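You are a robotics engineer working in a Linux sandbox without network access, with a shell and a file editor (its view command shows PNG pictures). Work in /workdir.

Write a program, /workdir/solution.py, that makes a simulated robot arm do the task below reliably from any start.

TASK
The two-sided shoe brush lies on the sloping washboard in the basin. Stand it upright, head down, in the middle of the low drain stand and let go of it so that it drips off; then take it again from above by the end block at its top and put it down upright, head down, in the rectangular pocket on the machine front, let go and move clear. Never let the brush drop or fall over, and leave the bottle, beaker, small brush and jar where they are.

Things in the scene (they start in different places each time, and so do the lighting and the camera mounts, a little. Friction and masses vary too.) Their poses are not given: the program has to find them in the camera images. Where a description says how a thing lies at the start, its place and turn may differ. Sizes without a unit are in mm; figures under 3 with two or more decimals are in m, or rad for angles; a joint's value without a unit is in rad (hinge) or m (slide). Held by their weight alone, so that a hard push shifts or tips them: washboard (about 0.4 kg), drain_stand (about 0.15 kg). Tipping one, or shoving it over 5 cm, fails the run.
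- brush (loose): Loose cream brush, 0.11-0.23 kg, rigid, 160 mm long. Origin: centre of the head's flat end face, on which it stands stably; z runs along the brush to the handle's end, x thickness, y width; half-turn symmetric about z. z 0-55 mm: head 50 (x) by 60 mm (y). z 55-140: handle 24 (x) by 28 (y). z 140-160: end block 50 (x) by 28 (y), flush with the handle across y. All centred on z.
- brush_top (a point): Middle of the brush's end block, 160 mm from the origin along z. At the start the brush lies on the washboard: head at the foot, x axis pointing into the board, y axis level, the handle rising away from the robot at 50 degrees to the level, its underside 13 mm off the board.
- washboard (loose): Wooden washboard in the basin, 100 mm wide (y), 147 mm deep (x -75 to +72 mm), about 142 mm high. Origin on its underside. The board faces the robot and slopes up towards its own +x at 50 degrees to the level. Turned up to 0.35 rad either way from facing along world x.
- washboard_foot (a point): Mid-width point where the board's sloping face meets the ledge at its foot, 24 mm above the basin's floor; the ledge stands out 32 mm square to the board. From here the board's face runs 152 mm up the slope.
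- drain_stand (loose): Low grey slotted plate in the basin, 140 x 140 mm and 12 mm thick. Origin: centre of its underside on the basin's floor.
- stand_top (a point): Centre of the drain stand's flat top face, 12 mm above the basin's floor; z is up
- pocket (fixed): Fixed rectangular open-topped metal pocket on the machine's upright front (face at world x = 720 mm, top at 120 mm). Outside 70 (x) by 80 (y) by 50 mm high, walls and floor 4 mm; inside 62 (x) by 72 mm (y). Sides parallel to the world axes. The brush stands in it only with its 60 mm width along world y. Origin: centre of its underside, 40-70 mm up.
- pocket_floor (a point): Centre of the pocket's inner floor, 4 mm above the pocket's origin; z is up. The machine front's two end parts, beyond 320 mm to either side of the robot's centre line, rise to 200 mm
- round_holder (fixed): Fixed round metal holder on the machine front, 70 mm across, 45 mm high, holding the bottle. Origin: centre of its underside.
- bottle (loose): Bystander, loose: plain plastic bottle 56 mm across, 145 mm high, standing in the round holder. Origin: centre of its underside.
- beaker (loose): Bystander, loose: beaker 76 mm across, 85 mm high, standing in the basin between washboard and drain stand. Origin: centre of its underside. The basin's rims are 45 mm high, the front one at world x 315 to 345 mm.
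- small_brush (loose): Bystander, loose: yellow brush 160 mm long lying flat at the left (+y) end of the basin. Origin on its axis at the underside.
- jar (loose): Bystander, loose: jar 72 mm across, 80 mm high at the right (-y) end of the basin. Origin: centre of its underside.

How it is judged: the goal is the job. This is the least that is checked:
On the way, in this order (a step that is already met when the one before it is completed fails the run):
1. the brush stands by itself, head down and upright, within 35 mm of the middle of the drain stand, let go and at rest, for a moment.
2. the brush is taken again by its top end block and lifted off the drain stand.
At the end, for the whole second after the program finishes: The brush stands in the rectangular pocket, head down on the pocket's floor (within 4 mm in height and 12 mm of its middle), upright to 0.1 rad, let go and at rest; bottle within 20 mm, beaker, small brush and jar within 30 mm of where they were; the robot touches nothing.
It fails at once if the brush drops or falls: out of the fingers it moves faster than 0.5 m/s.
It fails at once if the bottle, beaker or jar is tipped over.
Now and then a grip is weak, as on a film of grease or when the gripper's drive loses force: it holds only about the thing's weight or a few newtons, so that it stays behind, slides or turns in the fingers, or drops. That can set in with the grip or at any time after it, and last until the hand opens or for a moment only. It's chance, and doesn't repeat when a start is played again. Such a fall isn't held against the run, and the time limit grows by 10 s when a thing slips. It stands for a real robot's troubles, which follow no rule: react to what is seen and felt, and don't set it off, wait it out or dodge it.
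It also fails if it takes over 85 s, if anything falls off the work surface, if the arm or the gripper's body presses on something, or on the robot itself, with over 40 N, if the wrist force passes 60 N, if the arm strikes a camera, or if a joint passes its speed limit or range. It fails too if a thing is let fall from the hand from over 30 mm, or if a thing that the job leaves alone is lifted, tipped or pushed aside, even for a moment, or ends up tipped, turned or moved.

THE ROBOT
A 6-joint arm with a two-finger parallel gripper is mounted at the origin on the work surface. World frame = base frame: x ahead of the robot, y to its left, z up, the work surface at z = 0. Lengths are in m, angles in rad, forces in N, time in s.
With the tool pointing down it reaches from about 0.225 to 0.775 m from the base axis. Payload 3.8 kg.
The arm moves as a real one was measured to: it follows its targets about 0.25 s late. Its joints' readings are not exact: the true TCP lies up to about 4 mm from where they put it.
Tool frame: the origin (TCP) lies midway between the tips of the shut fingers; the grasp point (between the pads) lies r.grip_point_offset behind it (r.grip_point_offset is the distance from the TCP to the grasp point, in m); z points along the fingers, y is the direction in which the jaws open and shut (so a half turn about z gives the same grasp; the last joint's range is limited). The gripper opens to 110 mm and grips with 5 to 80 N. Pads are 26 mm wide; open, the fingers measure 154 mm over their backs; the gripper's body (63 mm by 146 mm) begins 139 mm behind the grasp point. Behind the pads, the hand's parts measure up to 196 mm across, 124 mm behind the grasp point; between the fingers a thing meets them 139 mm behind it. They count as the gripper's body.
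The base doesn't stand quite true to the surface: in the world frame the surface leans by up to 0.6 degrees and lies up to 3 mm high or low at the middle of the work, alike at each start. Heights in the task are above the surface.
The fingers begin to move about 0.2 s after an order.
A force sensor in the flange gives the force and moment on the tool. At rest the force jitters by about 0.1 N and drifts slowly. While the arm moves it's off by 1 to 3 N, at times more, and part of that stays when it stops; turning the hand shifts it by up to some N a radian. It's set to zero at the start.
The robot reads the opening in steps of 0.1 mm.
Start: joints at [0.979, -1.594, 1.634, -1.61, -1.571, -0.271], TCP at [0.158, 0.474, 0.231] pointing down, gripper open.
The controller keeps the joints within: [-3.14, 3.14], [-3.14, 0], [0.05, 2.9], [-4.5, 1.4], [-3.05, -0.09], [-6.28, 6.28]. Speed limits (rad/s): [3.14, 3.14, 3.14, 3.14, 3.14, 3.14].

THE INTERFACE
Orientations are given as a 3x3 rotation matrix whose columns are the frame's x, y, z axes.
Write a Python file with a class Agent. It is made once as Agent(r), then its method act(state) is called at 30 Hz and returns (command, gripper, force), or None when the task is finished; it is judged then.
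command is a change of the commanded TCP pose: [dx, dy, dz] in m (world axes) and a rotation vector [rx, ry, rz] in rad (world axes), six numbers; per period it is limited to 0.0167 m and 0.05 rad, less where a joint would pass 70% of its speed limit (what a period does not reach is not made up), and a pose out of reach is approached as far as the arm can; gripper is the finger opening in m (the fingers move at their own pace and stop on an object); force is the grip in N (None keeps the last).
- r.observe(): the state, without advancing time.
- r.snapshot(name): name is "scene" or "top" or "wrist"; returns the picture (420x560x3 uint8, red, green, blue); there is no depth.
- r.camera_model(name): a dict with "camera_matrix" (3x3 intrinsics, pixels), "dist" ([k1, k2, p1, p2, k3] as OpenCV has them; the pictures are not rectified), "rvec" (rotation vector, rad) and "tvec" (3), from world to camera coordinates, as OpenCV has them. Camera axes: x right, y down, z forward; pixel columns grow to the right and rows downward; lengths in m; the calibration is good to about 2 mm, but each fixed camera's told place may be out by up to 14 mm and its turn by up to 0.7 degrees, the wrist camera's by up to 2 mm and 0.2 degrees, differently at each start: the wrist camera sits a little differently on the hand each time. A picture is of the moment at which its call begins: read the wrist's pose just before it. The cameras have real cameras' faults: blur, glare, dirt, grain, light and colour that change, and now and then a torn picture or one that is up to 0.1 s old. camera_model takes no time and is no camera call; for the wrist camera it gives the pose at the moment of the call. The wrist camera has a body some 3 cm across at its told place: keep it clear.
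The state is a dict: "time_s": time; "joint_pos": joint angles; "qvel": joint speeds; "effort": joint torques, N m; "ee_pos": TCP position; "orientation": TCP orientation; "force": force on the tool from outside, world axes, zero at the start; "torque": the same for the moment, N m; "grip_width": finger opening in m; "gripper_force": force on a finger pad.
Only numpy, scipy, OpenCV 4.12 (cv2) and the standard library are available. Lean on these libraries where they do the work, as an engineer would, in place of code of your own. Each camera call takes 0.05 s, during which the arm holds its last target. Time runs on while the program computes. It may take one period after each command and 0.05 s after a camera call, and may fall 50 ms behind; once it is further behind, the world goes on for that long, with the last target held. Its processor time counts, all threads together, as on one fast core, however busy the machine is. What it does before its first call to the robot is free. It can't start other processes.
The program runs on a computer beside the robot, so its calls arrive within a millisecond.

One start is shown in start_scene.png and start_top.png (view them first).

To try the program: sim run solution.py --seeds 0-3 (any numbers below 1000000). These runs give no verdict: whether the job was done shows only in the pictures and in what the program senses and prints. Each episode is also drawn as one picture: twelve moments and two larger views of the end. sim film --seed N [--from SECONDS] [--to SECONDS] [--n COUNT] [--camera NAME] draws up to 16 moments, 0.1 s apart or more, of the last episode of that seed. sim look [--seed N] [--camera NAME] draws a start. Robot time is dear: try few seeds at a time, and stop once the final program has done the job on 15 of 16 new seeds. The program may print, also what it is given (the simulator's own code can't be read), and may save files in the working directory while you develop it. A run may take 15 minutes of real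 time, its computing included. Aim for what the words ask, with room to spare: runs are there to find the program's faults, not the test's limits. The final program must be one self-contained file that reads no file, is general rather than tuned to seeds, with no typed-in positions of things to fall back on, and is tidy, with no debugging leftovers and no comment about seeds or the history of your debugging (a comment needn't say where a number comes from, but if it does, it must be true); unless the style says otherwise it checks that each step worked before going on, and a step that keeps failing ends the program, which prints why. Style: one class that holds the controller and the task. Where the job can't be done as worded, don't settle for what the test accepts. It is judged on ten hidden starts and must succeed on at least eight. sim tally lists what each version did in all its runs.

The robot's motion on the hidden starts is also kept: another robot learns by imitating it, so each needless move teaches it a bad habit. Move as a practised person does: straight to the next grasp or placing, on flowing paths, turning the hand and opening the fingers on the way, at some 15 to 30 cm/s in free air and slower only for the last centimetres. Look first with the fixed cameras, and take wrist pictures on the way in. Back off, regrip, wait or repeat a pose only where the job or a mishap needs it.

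View /workdir/start_scene.png

View /workdir/start_top.png

```bash
cd /workdir; ls -la; sim --help; sim run --help; sim look --help; sim film --help; nproc; python3 -c "import numpy, scipy, cv2; print(numpy.__version__, scipy.__version__, cv2.__version__)"
```

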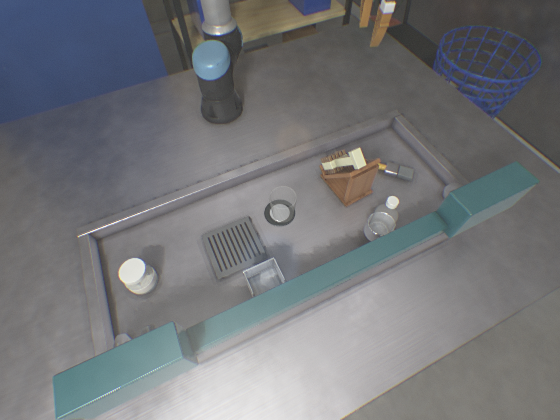

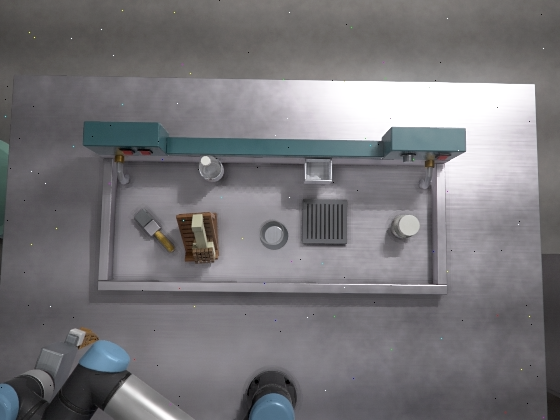

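```text
total 576
drwxr-xr-x  3 agent agent   4096 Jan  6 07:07 .
drwxr-xr-x 23 root  root    4096 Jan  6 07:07 ..
drwxr-xr-x  2 agent agent   4096 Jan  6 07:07 pics
-rw-r--r--  1 agent agent 316478 Jan  1  1970 start_scene.png
-rw-r--r--  1 agent agent 256251 Jan  1  1970 start_top.png
usage: sim [-h] {run,look,film,tally} ...

positional arguments:
  {run,look,film,tally}

options:
  -h, --help            show this help message and exit
usage: sim run [-h] [--seeds SEEDS] [--film] program

positional arguments:
  program

options:
  -h, --help     show this help message and exit
  --seeds SEEDS
  --film
usage: sim look [-h] [--seed SEED] [--camera CAMERA]

options:
  -h, --help       show this help message and exit
  --seed SEED
  --camera CAMERA
usage: sim film [-h] [--seed SEED] [--from START] [--to STOP] [--n N]
                [--camera CAMERA]

options:
  -h, --help       show this help message and exit
  --seed SEED
  --from START
  --to STOP
  --n N
  --camera CAMERA
4
2.3.5 1.16.1 4.12.0
```

```bash
cd /workdir; mkdir -p d; cat > probe.py <<'E'
import numpy as np, cv2, pickle, time, os
class Agent:
    def __init__(s,r): s.r=r
    def act(s,st):
        r=s.r; out={'st':st}
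        for n in ('top','scene','wrist'):
            out[n]=(r.camera_model(n),[r.snapshot(n) for _ in range(3)])
        k=len([f for f in os.listdir('d') if f.startswith('p')])
        pickle.dump(out,open('d/p%d.pk'%k,'wb'))
        np.set_printoptions(precision=4,suppress=True)
        print(k,st,r.grip_point_offset,[a for a in dir(r) if a[0]!='_'])
        for n in ('top','scene','wrist'):
            m=out[n][0];R=cv2.Rodrigues(np.array(m['rvec'],float))[0]
            print(n,m,-R.T@np.array(m['tvec']),R)
        return None
E
sim run probe.py --seeds 0-0; ls pics d; sim look --seed 1; sim look --seed 1 --camera wrist
```

```text
seed 0: ran (1.75 s)
  peaks (forces smoothed over 0.04 s; joint_speed as a share of its limit): {'wrist_N': 0.02, 'joint_speed': 0.0}
  printed:
    0 {'time_s': 0.0, 'joint_pos': array([ 0.9787, -1.5943,  1.6338, -1.6103, -1.5708, -0.2713]), 'qvel': array([ 0.0016, -0.0008, -0.0026, -0.0017, -0.0021,  0.0004]), 'effort': array([ -0.2218, -23.4525, -24.5514,  -2.8597,  -0.0492,   0.0192]), 'ee_pos': array([0.1577, 0.4745, 0.2311]), 'orientation': array([[-0.3153, -0.949 , -0.    ],
           [-0.949 ,  0.3153, -0.    ],
           [ 0.    , -0.    , -1.    ]]), 'force': array([0., 0., 0.]), 'torque': array([-0.0001, -0.0013,  0.0008]), 'gripper_force': 0.0, 'grip_width': 0.110531} 0.0189 ['IKError', 'camera_model', 'grip_point_offset', 'observe', 'snapshot']
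    top {'camera_matrix': array([[445.4625,   0.    , 277.575 ],
           [  0.    , 445.4625, 215.7125],
           [  0.    ,   0.    ,   1.    ]]), 'dist': array([-0.0003,  0.    ,  0.    ,  0.    ,  0.    ]), 'rvec': array([ 2.1639, -2.1925,  0.0888]), 'tvec': array([-0.0164,  0.5619,  1.3659])} [ 0.4464 -0.0252  1.4077] [[-0.013  -0.9999 -0.0021]
     [-0.9965  0.0132 -0.0829]
     [ 0.0829  0.001  -0.9966]]
    scene {'camera_matrix': array([[320.8888,   0.    , 280.62  ],
           [  0.    , 320.9413, 202.71  ],
           [  0.    ,   0.    ,   1.    ]]), 'dist': array([-0.0328,  0.0366, -0.0002,  0.    , -0.0126]), 'rvec': array([ 2.2348,  1.4557, -0.3888]), 'tvec': array([-0.2079, -0.366 ,  1.1701])} [ 0.9123 -0.1825  0.825 ] [[ 0.4056  0.914   0.0056]
     [ 0.7895 -0.3472 -0.5061]
     [-0.4607  0.2097 -0.8624]]
    wrist {'camera_matrix': array([[427.9858,   0.    , 285.6775],
           [  0.    , 427.9858, 206.665 ],
           [  0.    ,   0.    ,   1.    ]]), 'dist': array([0., 0., 0., 0., 0.]), 'rvec': array([-2.8709,  0.4642,  0.0555]), 'tvec': array([0.0201, 0.4549, 0.5754])} [0.1628 0.5537 0.4531] [[ 0.949  -0.3151 -0.0003]
     [-0.3063 -0.9228  0.2338]
     [-0.074  -0.2218 -0.9723]]
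1 run
d:
p0.pk

pics:
picture: /workdir/pics/look_1.png
picture: /workdir/pics/look_2.png
```

View /workdir/pics/look_1.png

View /workdir/pics/look_2.png

```bash
cd /workdir; sed -i 's/^        print(k,st.*/        print(k)/; s/print(n,m,-R.T@np.array(m\[.tvec.\]),R)/print(n,-R.T@np.array(m["tvec"]),m["camera_matrix"][0,0])/' probe.py; sim run probe.py --seeds 1-11; sim tally
```

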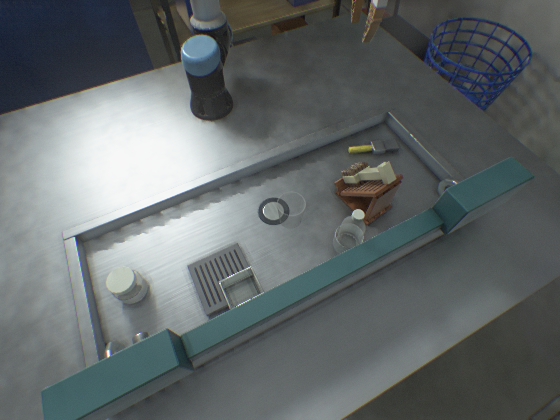

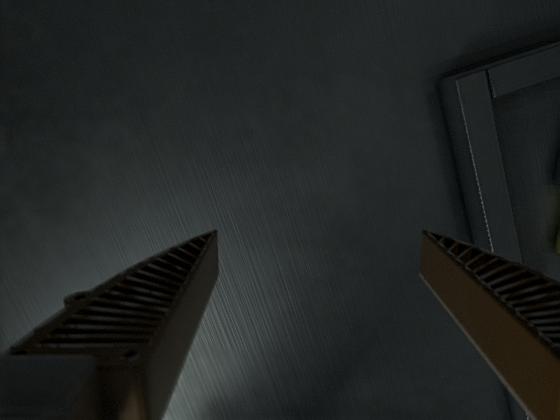

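```text
seed 1: ran (1.75 s)
  peaks (forces smoothed over 0.04 s; joint_speed as a share of its limit): {'wrist_N': 0.02, 'joint_speed': 0.0}
  printed:
    1
    top [ 0.4192 -0.0116  1.4227] 445.46250000000003
    scene [ 0.9181 -0.2014  0.7789] 320.88875
    wrist [0.1628 0.5537 0.4531] 427.9858333333334
seed 2: ran (1.75 s)
  peaks (forces smoothed over 0.04 s; joint_speed as a share of its limit): {'wrist_N': 0.02, 'joint_speed': 0.0}
  printed:
    2
    top [0.4377 0.0015 1.4368] 445.46250000000003
    scene [ 0.9288 -0.1698  0.8028] 320.88875
    wrist [0.1628 0.5537 0.4531] 427.9858333333334
seed 3: ran (1.75 s)
  peaks (forces smoothed over 0.04 s; joint_speed as a share of its limit): {'wrist_N': 0.02, 'joint_speed': 0.0}
  printed:
    4
    top [ 0.4498 -0.0148  1.4359] 445.46250000000003
    scene [ 0.9307 -0.1834  0.8046] 320.88875
    wrist [0.1628 0.5537 0.4531] 427.9858333333334
seed 4: ran (1.75 s)
  peaks (forces smoothed over 0.04 s; joint_speed as a share of its limit): {'wrist_N': 0.02, 'joint_speed': 0.0}
  printed:
    3
    top [ 0.4219 -0.0259  1.4225] 445.46250000000003
    scene [ 0.9274 -0.1608  0.8111] 320.88875
    wrist [0.1628 0.5537 0.4531] 427.9858333333334
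seed 5: ran (1.75 s)
  peaks (forces smoothed over 0.04 s; joint_speed as a share of its limit): {'wrist_N': 0.02, 'joint_speed': 0.0}
  printed:
    5
    top [ 0.4332 -0.0024  1.4125] 445.46250000000003
    scene [ 0.9223 -0.1895  0.8075] 320.88875
    wrist [0.1628 0.5537 0.4531] 427.9858333333334
seed 6: ran (1.75 s)
  peaks (forces smoothed over 0.04 s; joint_speed as a share of its limit): {'wrist_N': 0.02, 'joint_speed': 0.0}
  printed:
    6
    top [ 0.4569 -0.0264  1.4204] 445.46250000000003
    scene [ 0.9158 -0.1815  0.8164] 320.88875
    wrist [0.1628 0.5537 0.4531] 427.9858333333334
seed 7: ran (1.75 s)
  peaks (forces smoothed over 0.04 s; joint_speed as a share of its limit): {'wrist_N': 0.02, 'joint_speed': 0.0}
  printed:
    7
    top [ 0.4138 -0.0252  1.4088] 445.46250000000003
    scene [ 0.904  -0.1929  0.781 ] 320.88875
    wrist [0.1628 0.5537 0.4531] 427.9858333333334
seed 8: ran (1.75 s)
  peaks (forces smoothed over 0.04 s; joint_speed as a share of its limit): {'wrist_N': 0.02, 'joint_speed': 0.0}
  printed:
    8
    top [ 0.4551 -0.0096  1.425 ] 445.46250000000003
    scene [ 0.9498 -0.1783  0.78  ] 320.88875
    wrist [0.1628 0.5537 0.4531] 427.9858333333334
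seed 9: ran (1.75 s)
  peaks (forces smoothed over 0.04 s; joint_speed as a share of its limit): {'wrist_N': 0.02, 'joint_speed': 0.0}
  printed:
    11
    top [ 0.4388 -0.0105  1.4312] 445.46250000000003
    scene [ 0.9147 -0.171   0.794 ] 320.88875
    wrist [0.1628 0.5537 0.4531] 427.9858333333334
seed 10: ran (1.75 s)
  peaks (forces smoothed over 0.04 s; joint_speed as a share of its limit): {'wrist_N': 0.02, 'joint_speed': 0.0}
  printed:
    9
    top [ 0.4608 -0.0288  1.4342] 445.46250000000003
    scene [ 0.9152 -0.1702  0.807 ] 320.88875
    wrist [0.1628 0.5537 0.4531] 427.9858333333334
seed 11: ran (1.75 s)
  peaks (forces smoothed over 0.04 s; joint_speed as a share of its limit): {'wrist_N': 0.02, 'joint_speed': 0.0}
  printed:
    10
    top [ 0.426  -0.0226  1.4364] 445.46250000000003
    scene [ 0.9054 -0.1638  0.8041] 320.88875
    wrist [0.1628 0.5537 0.4531] 427.9858333333334
11 run
version 1, probe.py: 1 runs, on seeds 0; peak wrist force 0 N, highest fall 0 mm, largest shift of a thing to be left alone 0 mm
version 2, probe.py: 11 runs, on seeds 1-11; peak wrist force 0 N, highest fall 0 mm, largest shift of a thing to be left alone 0 mm
The program as it stands hasn't run.
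```

```bash
cd /workdir; cat > mont.py <<'E'
import pickle,cv2,numpy as np
T=[];S=[]
for k in range(12):
    d=pickle.load(open(f'd/p{k}.pk','rb'))
    T.append(cv2.resize(d['top'][1][0][110:310,80:480,::-1],None,fx=1.6,fy=1.6,interpolation=cv2.INTER_CUBIC))
    S.append(cv2.resize(d['scene'][1][0][100:350,80:480,::-1],None,fx=1.6,fy=1.6,interpolation=cv2.INTER_CUBIC))
for n,L in(('T',T),('S',S)):
    cv2.imwrite(f'pics/m{n}.png',np.vstack([np.hstack(L[i:i+3]) for i in range(0,12,3)]))
d=pickle.load(open(f'd/p0.pk','rb'))
a=cv2.resize(d['top'][1][0][140:290,150:370,::-1],None,fx=6,fy=6,interpolation=cv2.INTER_CUBIC)
b=cv2.resize(d['scene'][1][0][130:310,190:410,::-1],None,fx=6,fy=6,interpolation=cv2.INTER_CUBIC)
cv2.imwrite('pics/z.png',np.vstack([a,b]))
E
python3 mont.py
```

View /workdir/pics/mT.png

View /workdir/pics/mS.png

View /workdir/pics/z.png

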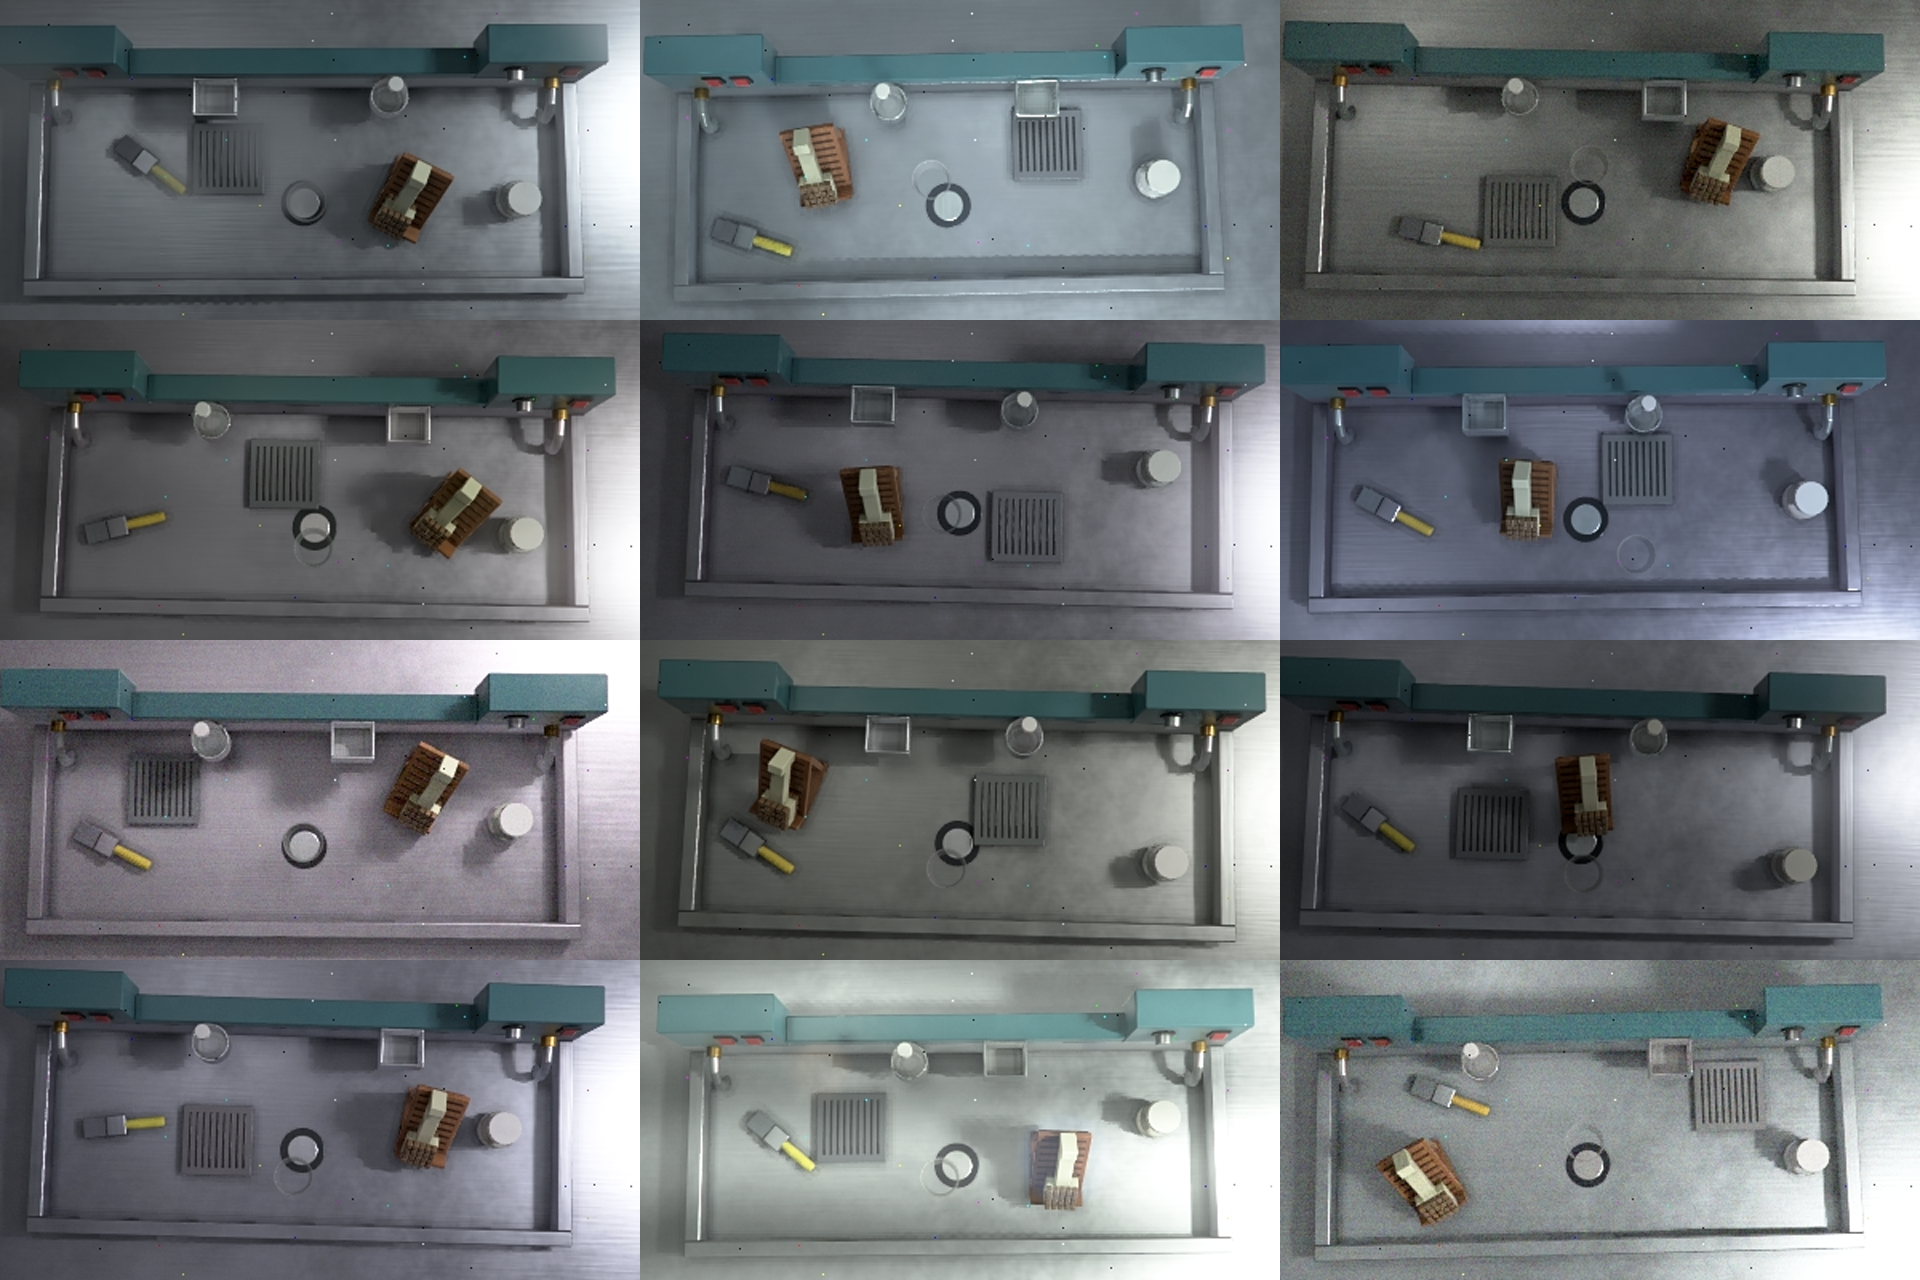

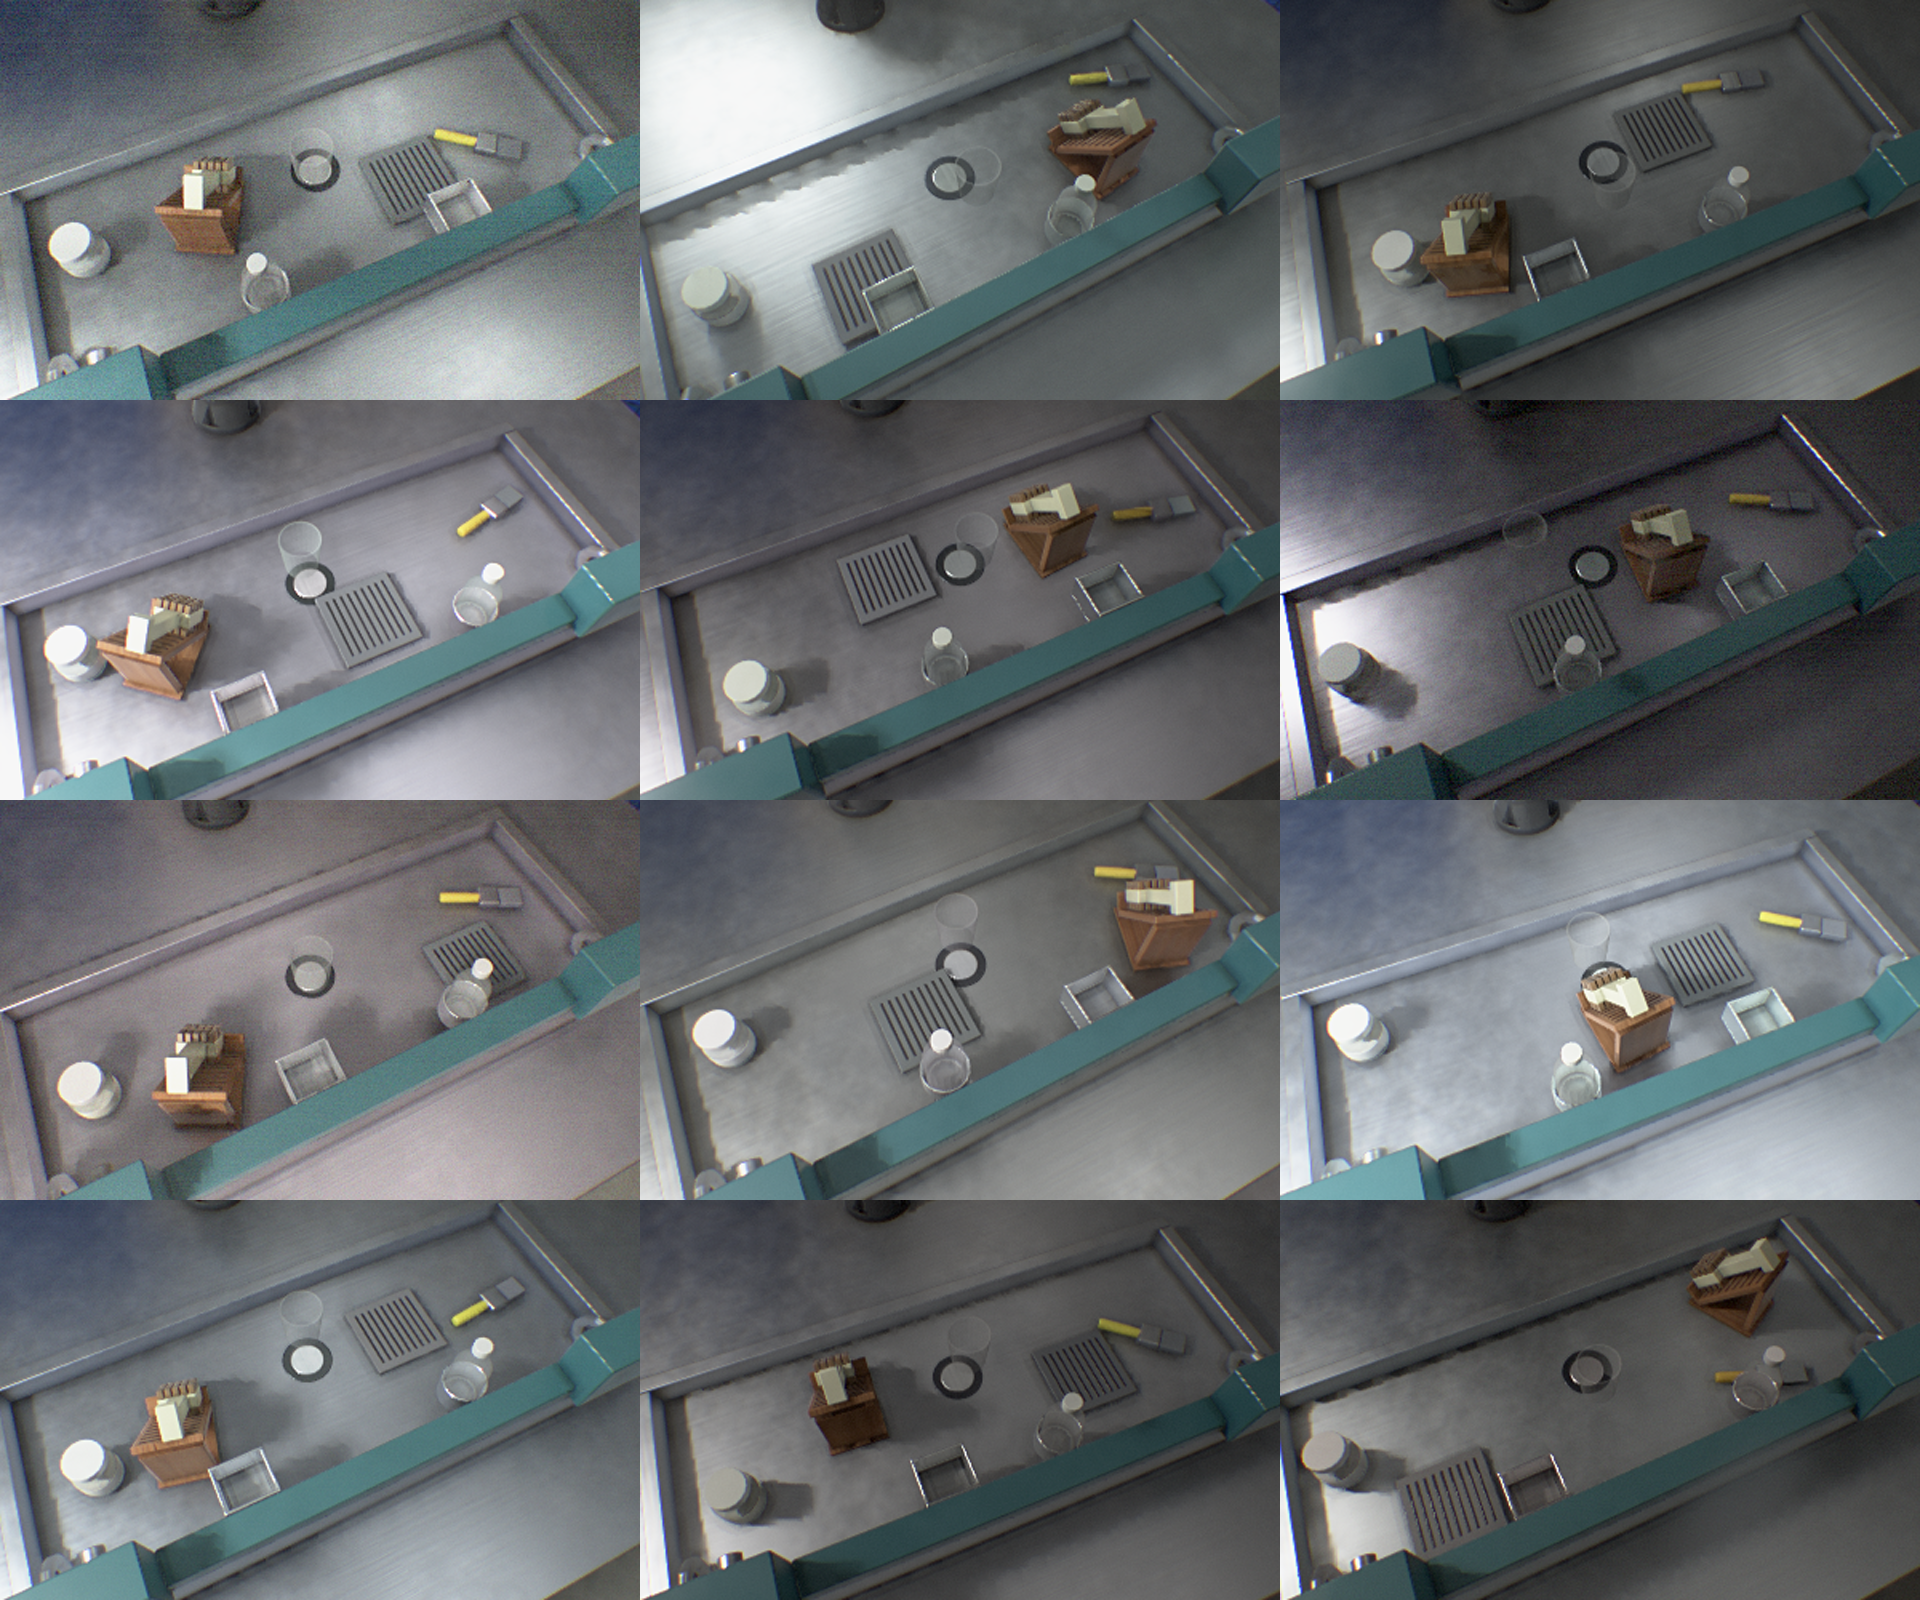

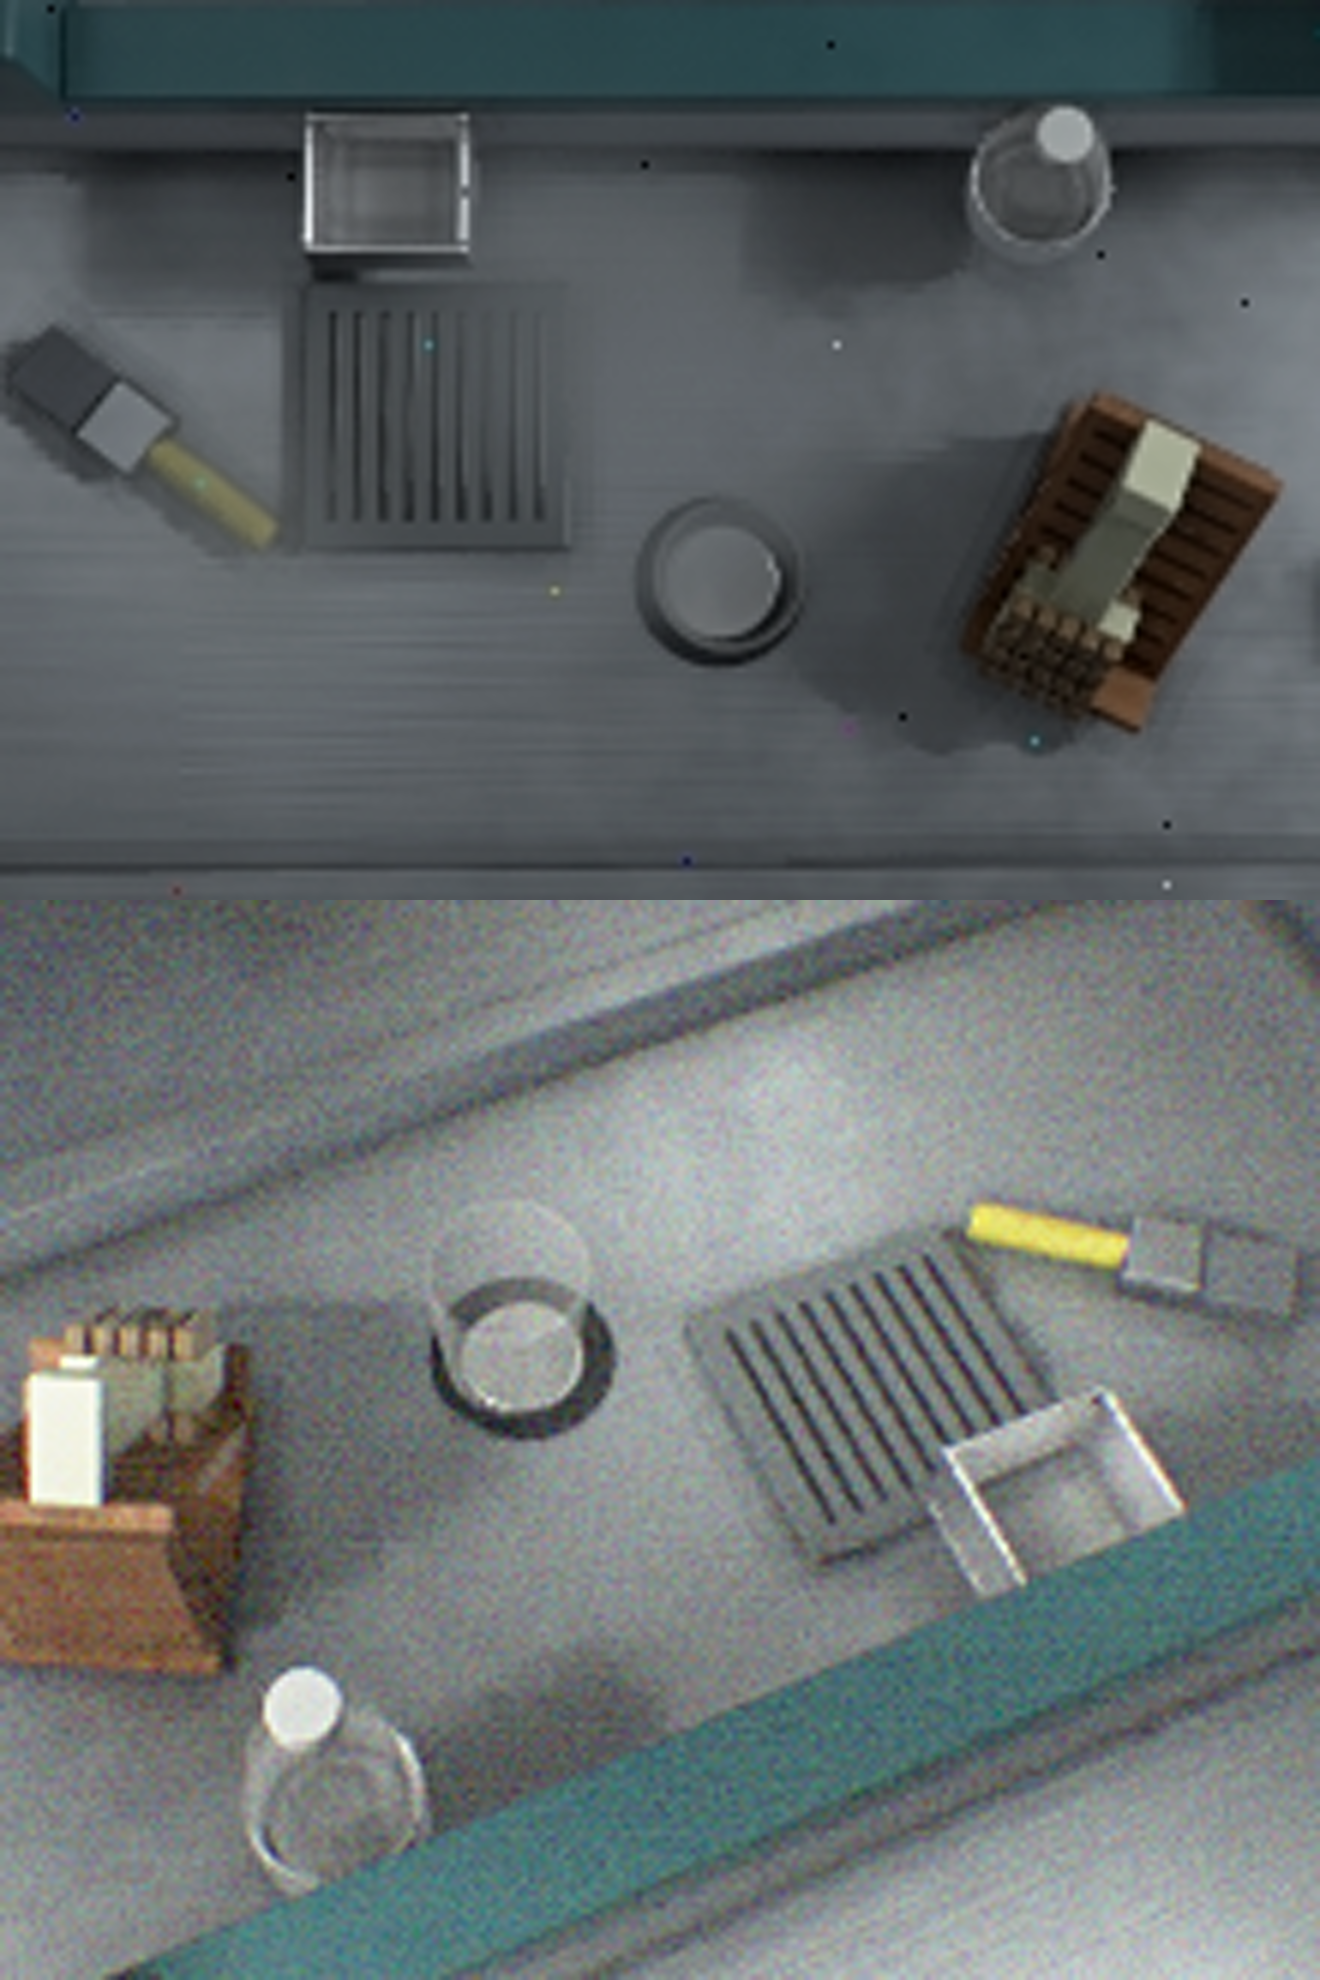

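```bash
cd /workdir; cat > ov.py <<'E'
import pickle,cv2,numpy as np
def pr(m,P): return cv2.projectPoints(np.array(P,float),m['rvec'],m['tvec'],m['camera_matrix'],m['dist'])[0][:,0]
L=[[(.72,-.32,.12),(.72,.32,.12)]]
for s in(-1,1):
    L+=[[(.72,s*.32,.2),(.72,s*.5,.2)],[(.72,s*.32,.2),(.78,s*.32,.2)],[(.72,s*.32,.2),(.72,s*.32,.12)]]
L+=[[(x,-.5,.045),(x,.5,.045)] for x in(.315,.345)]
rows=[]
for k in(4,7):
    d=pickle.load(open(f'd/p{k}.pk','rb'));o=[]
    for n in('top','scene'):
        im=cv2.resize(d[n][1][0][:,:,::-1],None,fx=2,fy=2,interpolation=cv2.INTER_CUBIC);im=cv2.convertScaleAbs(im,alpha=1.5)
        for a,b in L:
            for p in pr(d[n][0],np.linspace(a,b,25)): cv2.circle(im,tuple(int(v) for v in p*2+.5),1,(0,0,255),-1)
        o.append(im)
    rows.append(np.hstack(o))
cv2.imwrite('pics/o.png',np.vstack(rows))
E
python3 ov.py
```

View /workdir/pics/o.png

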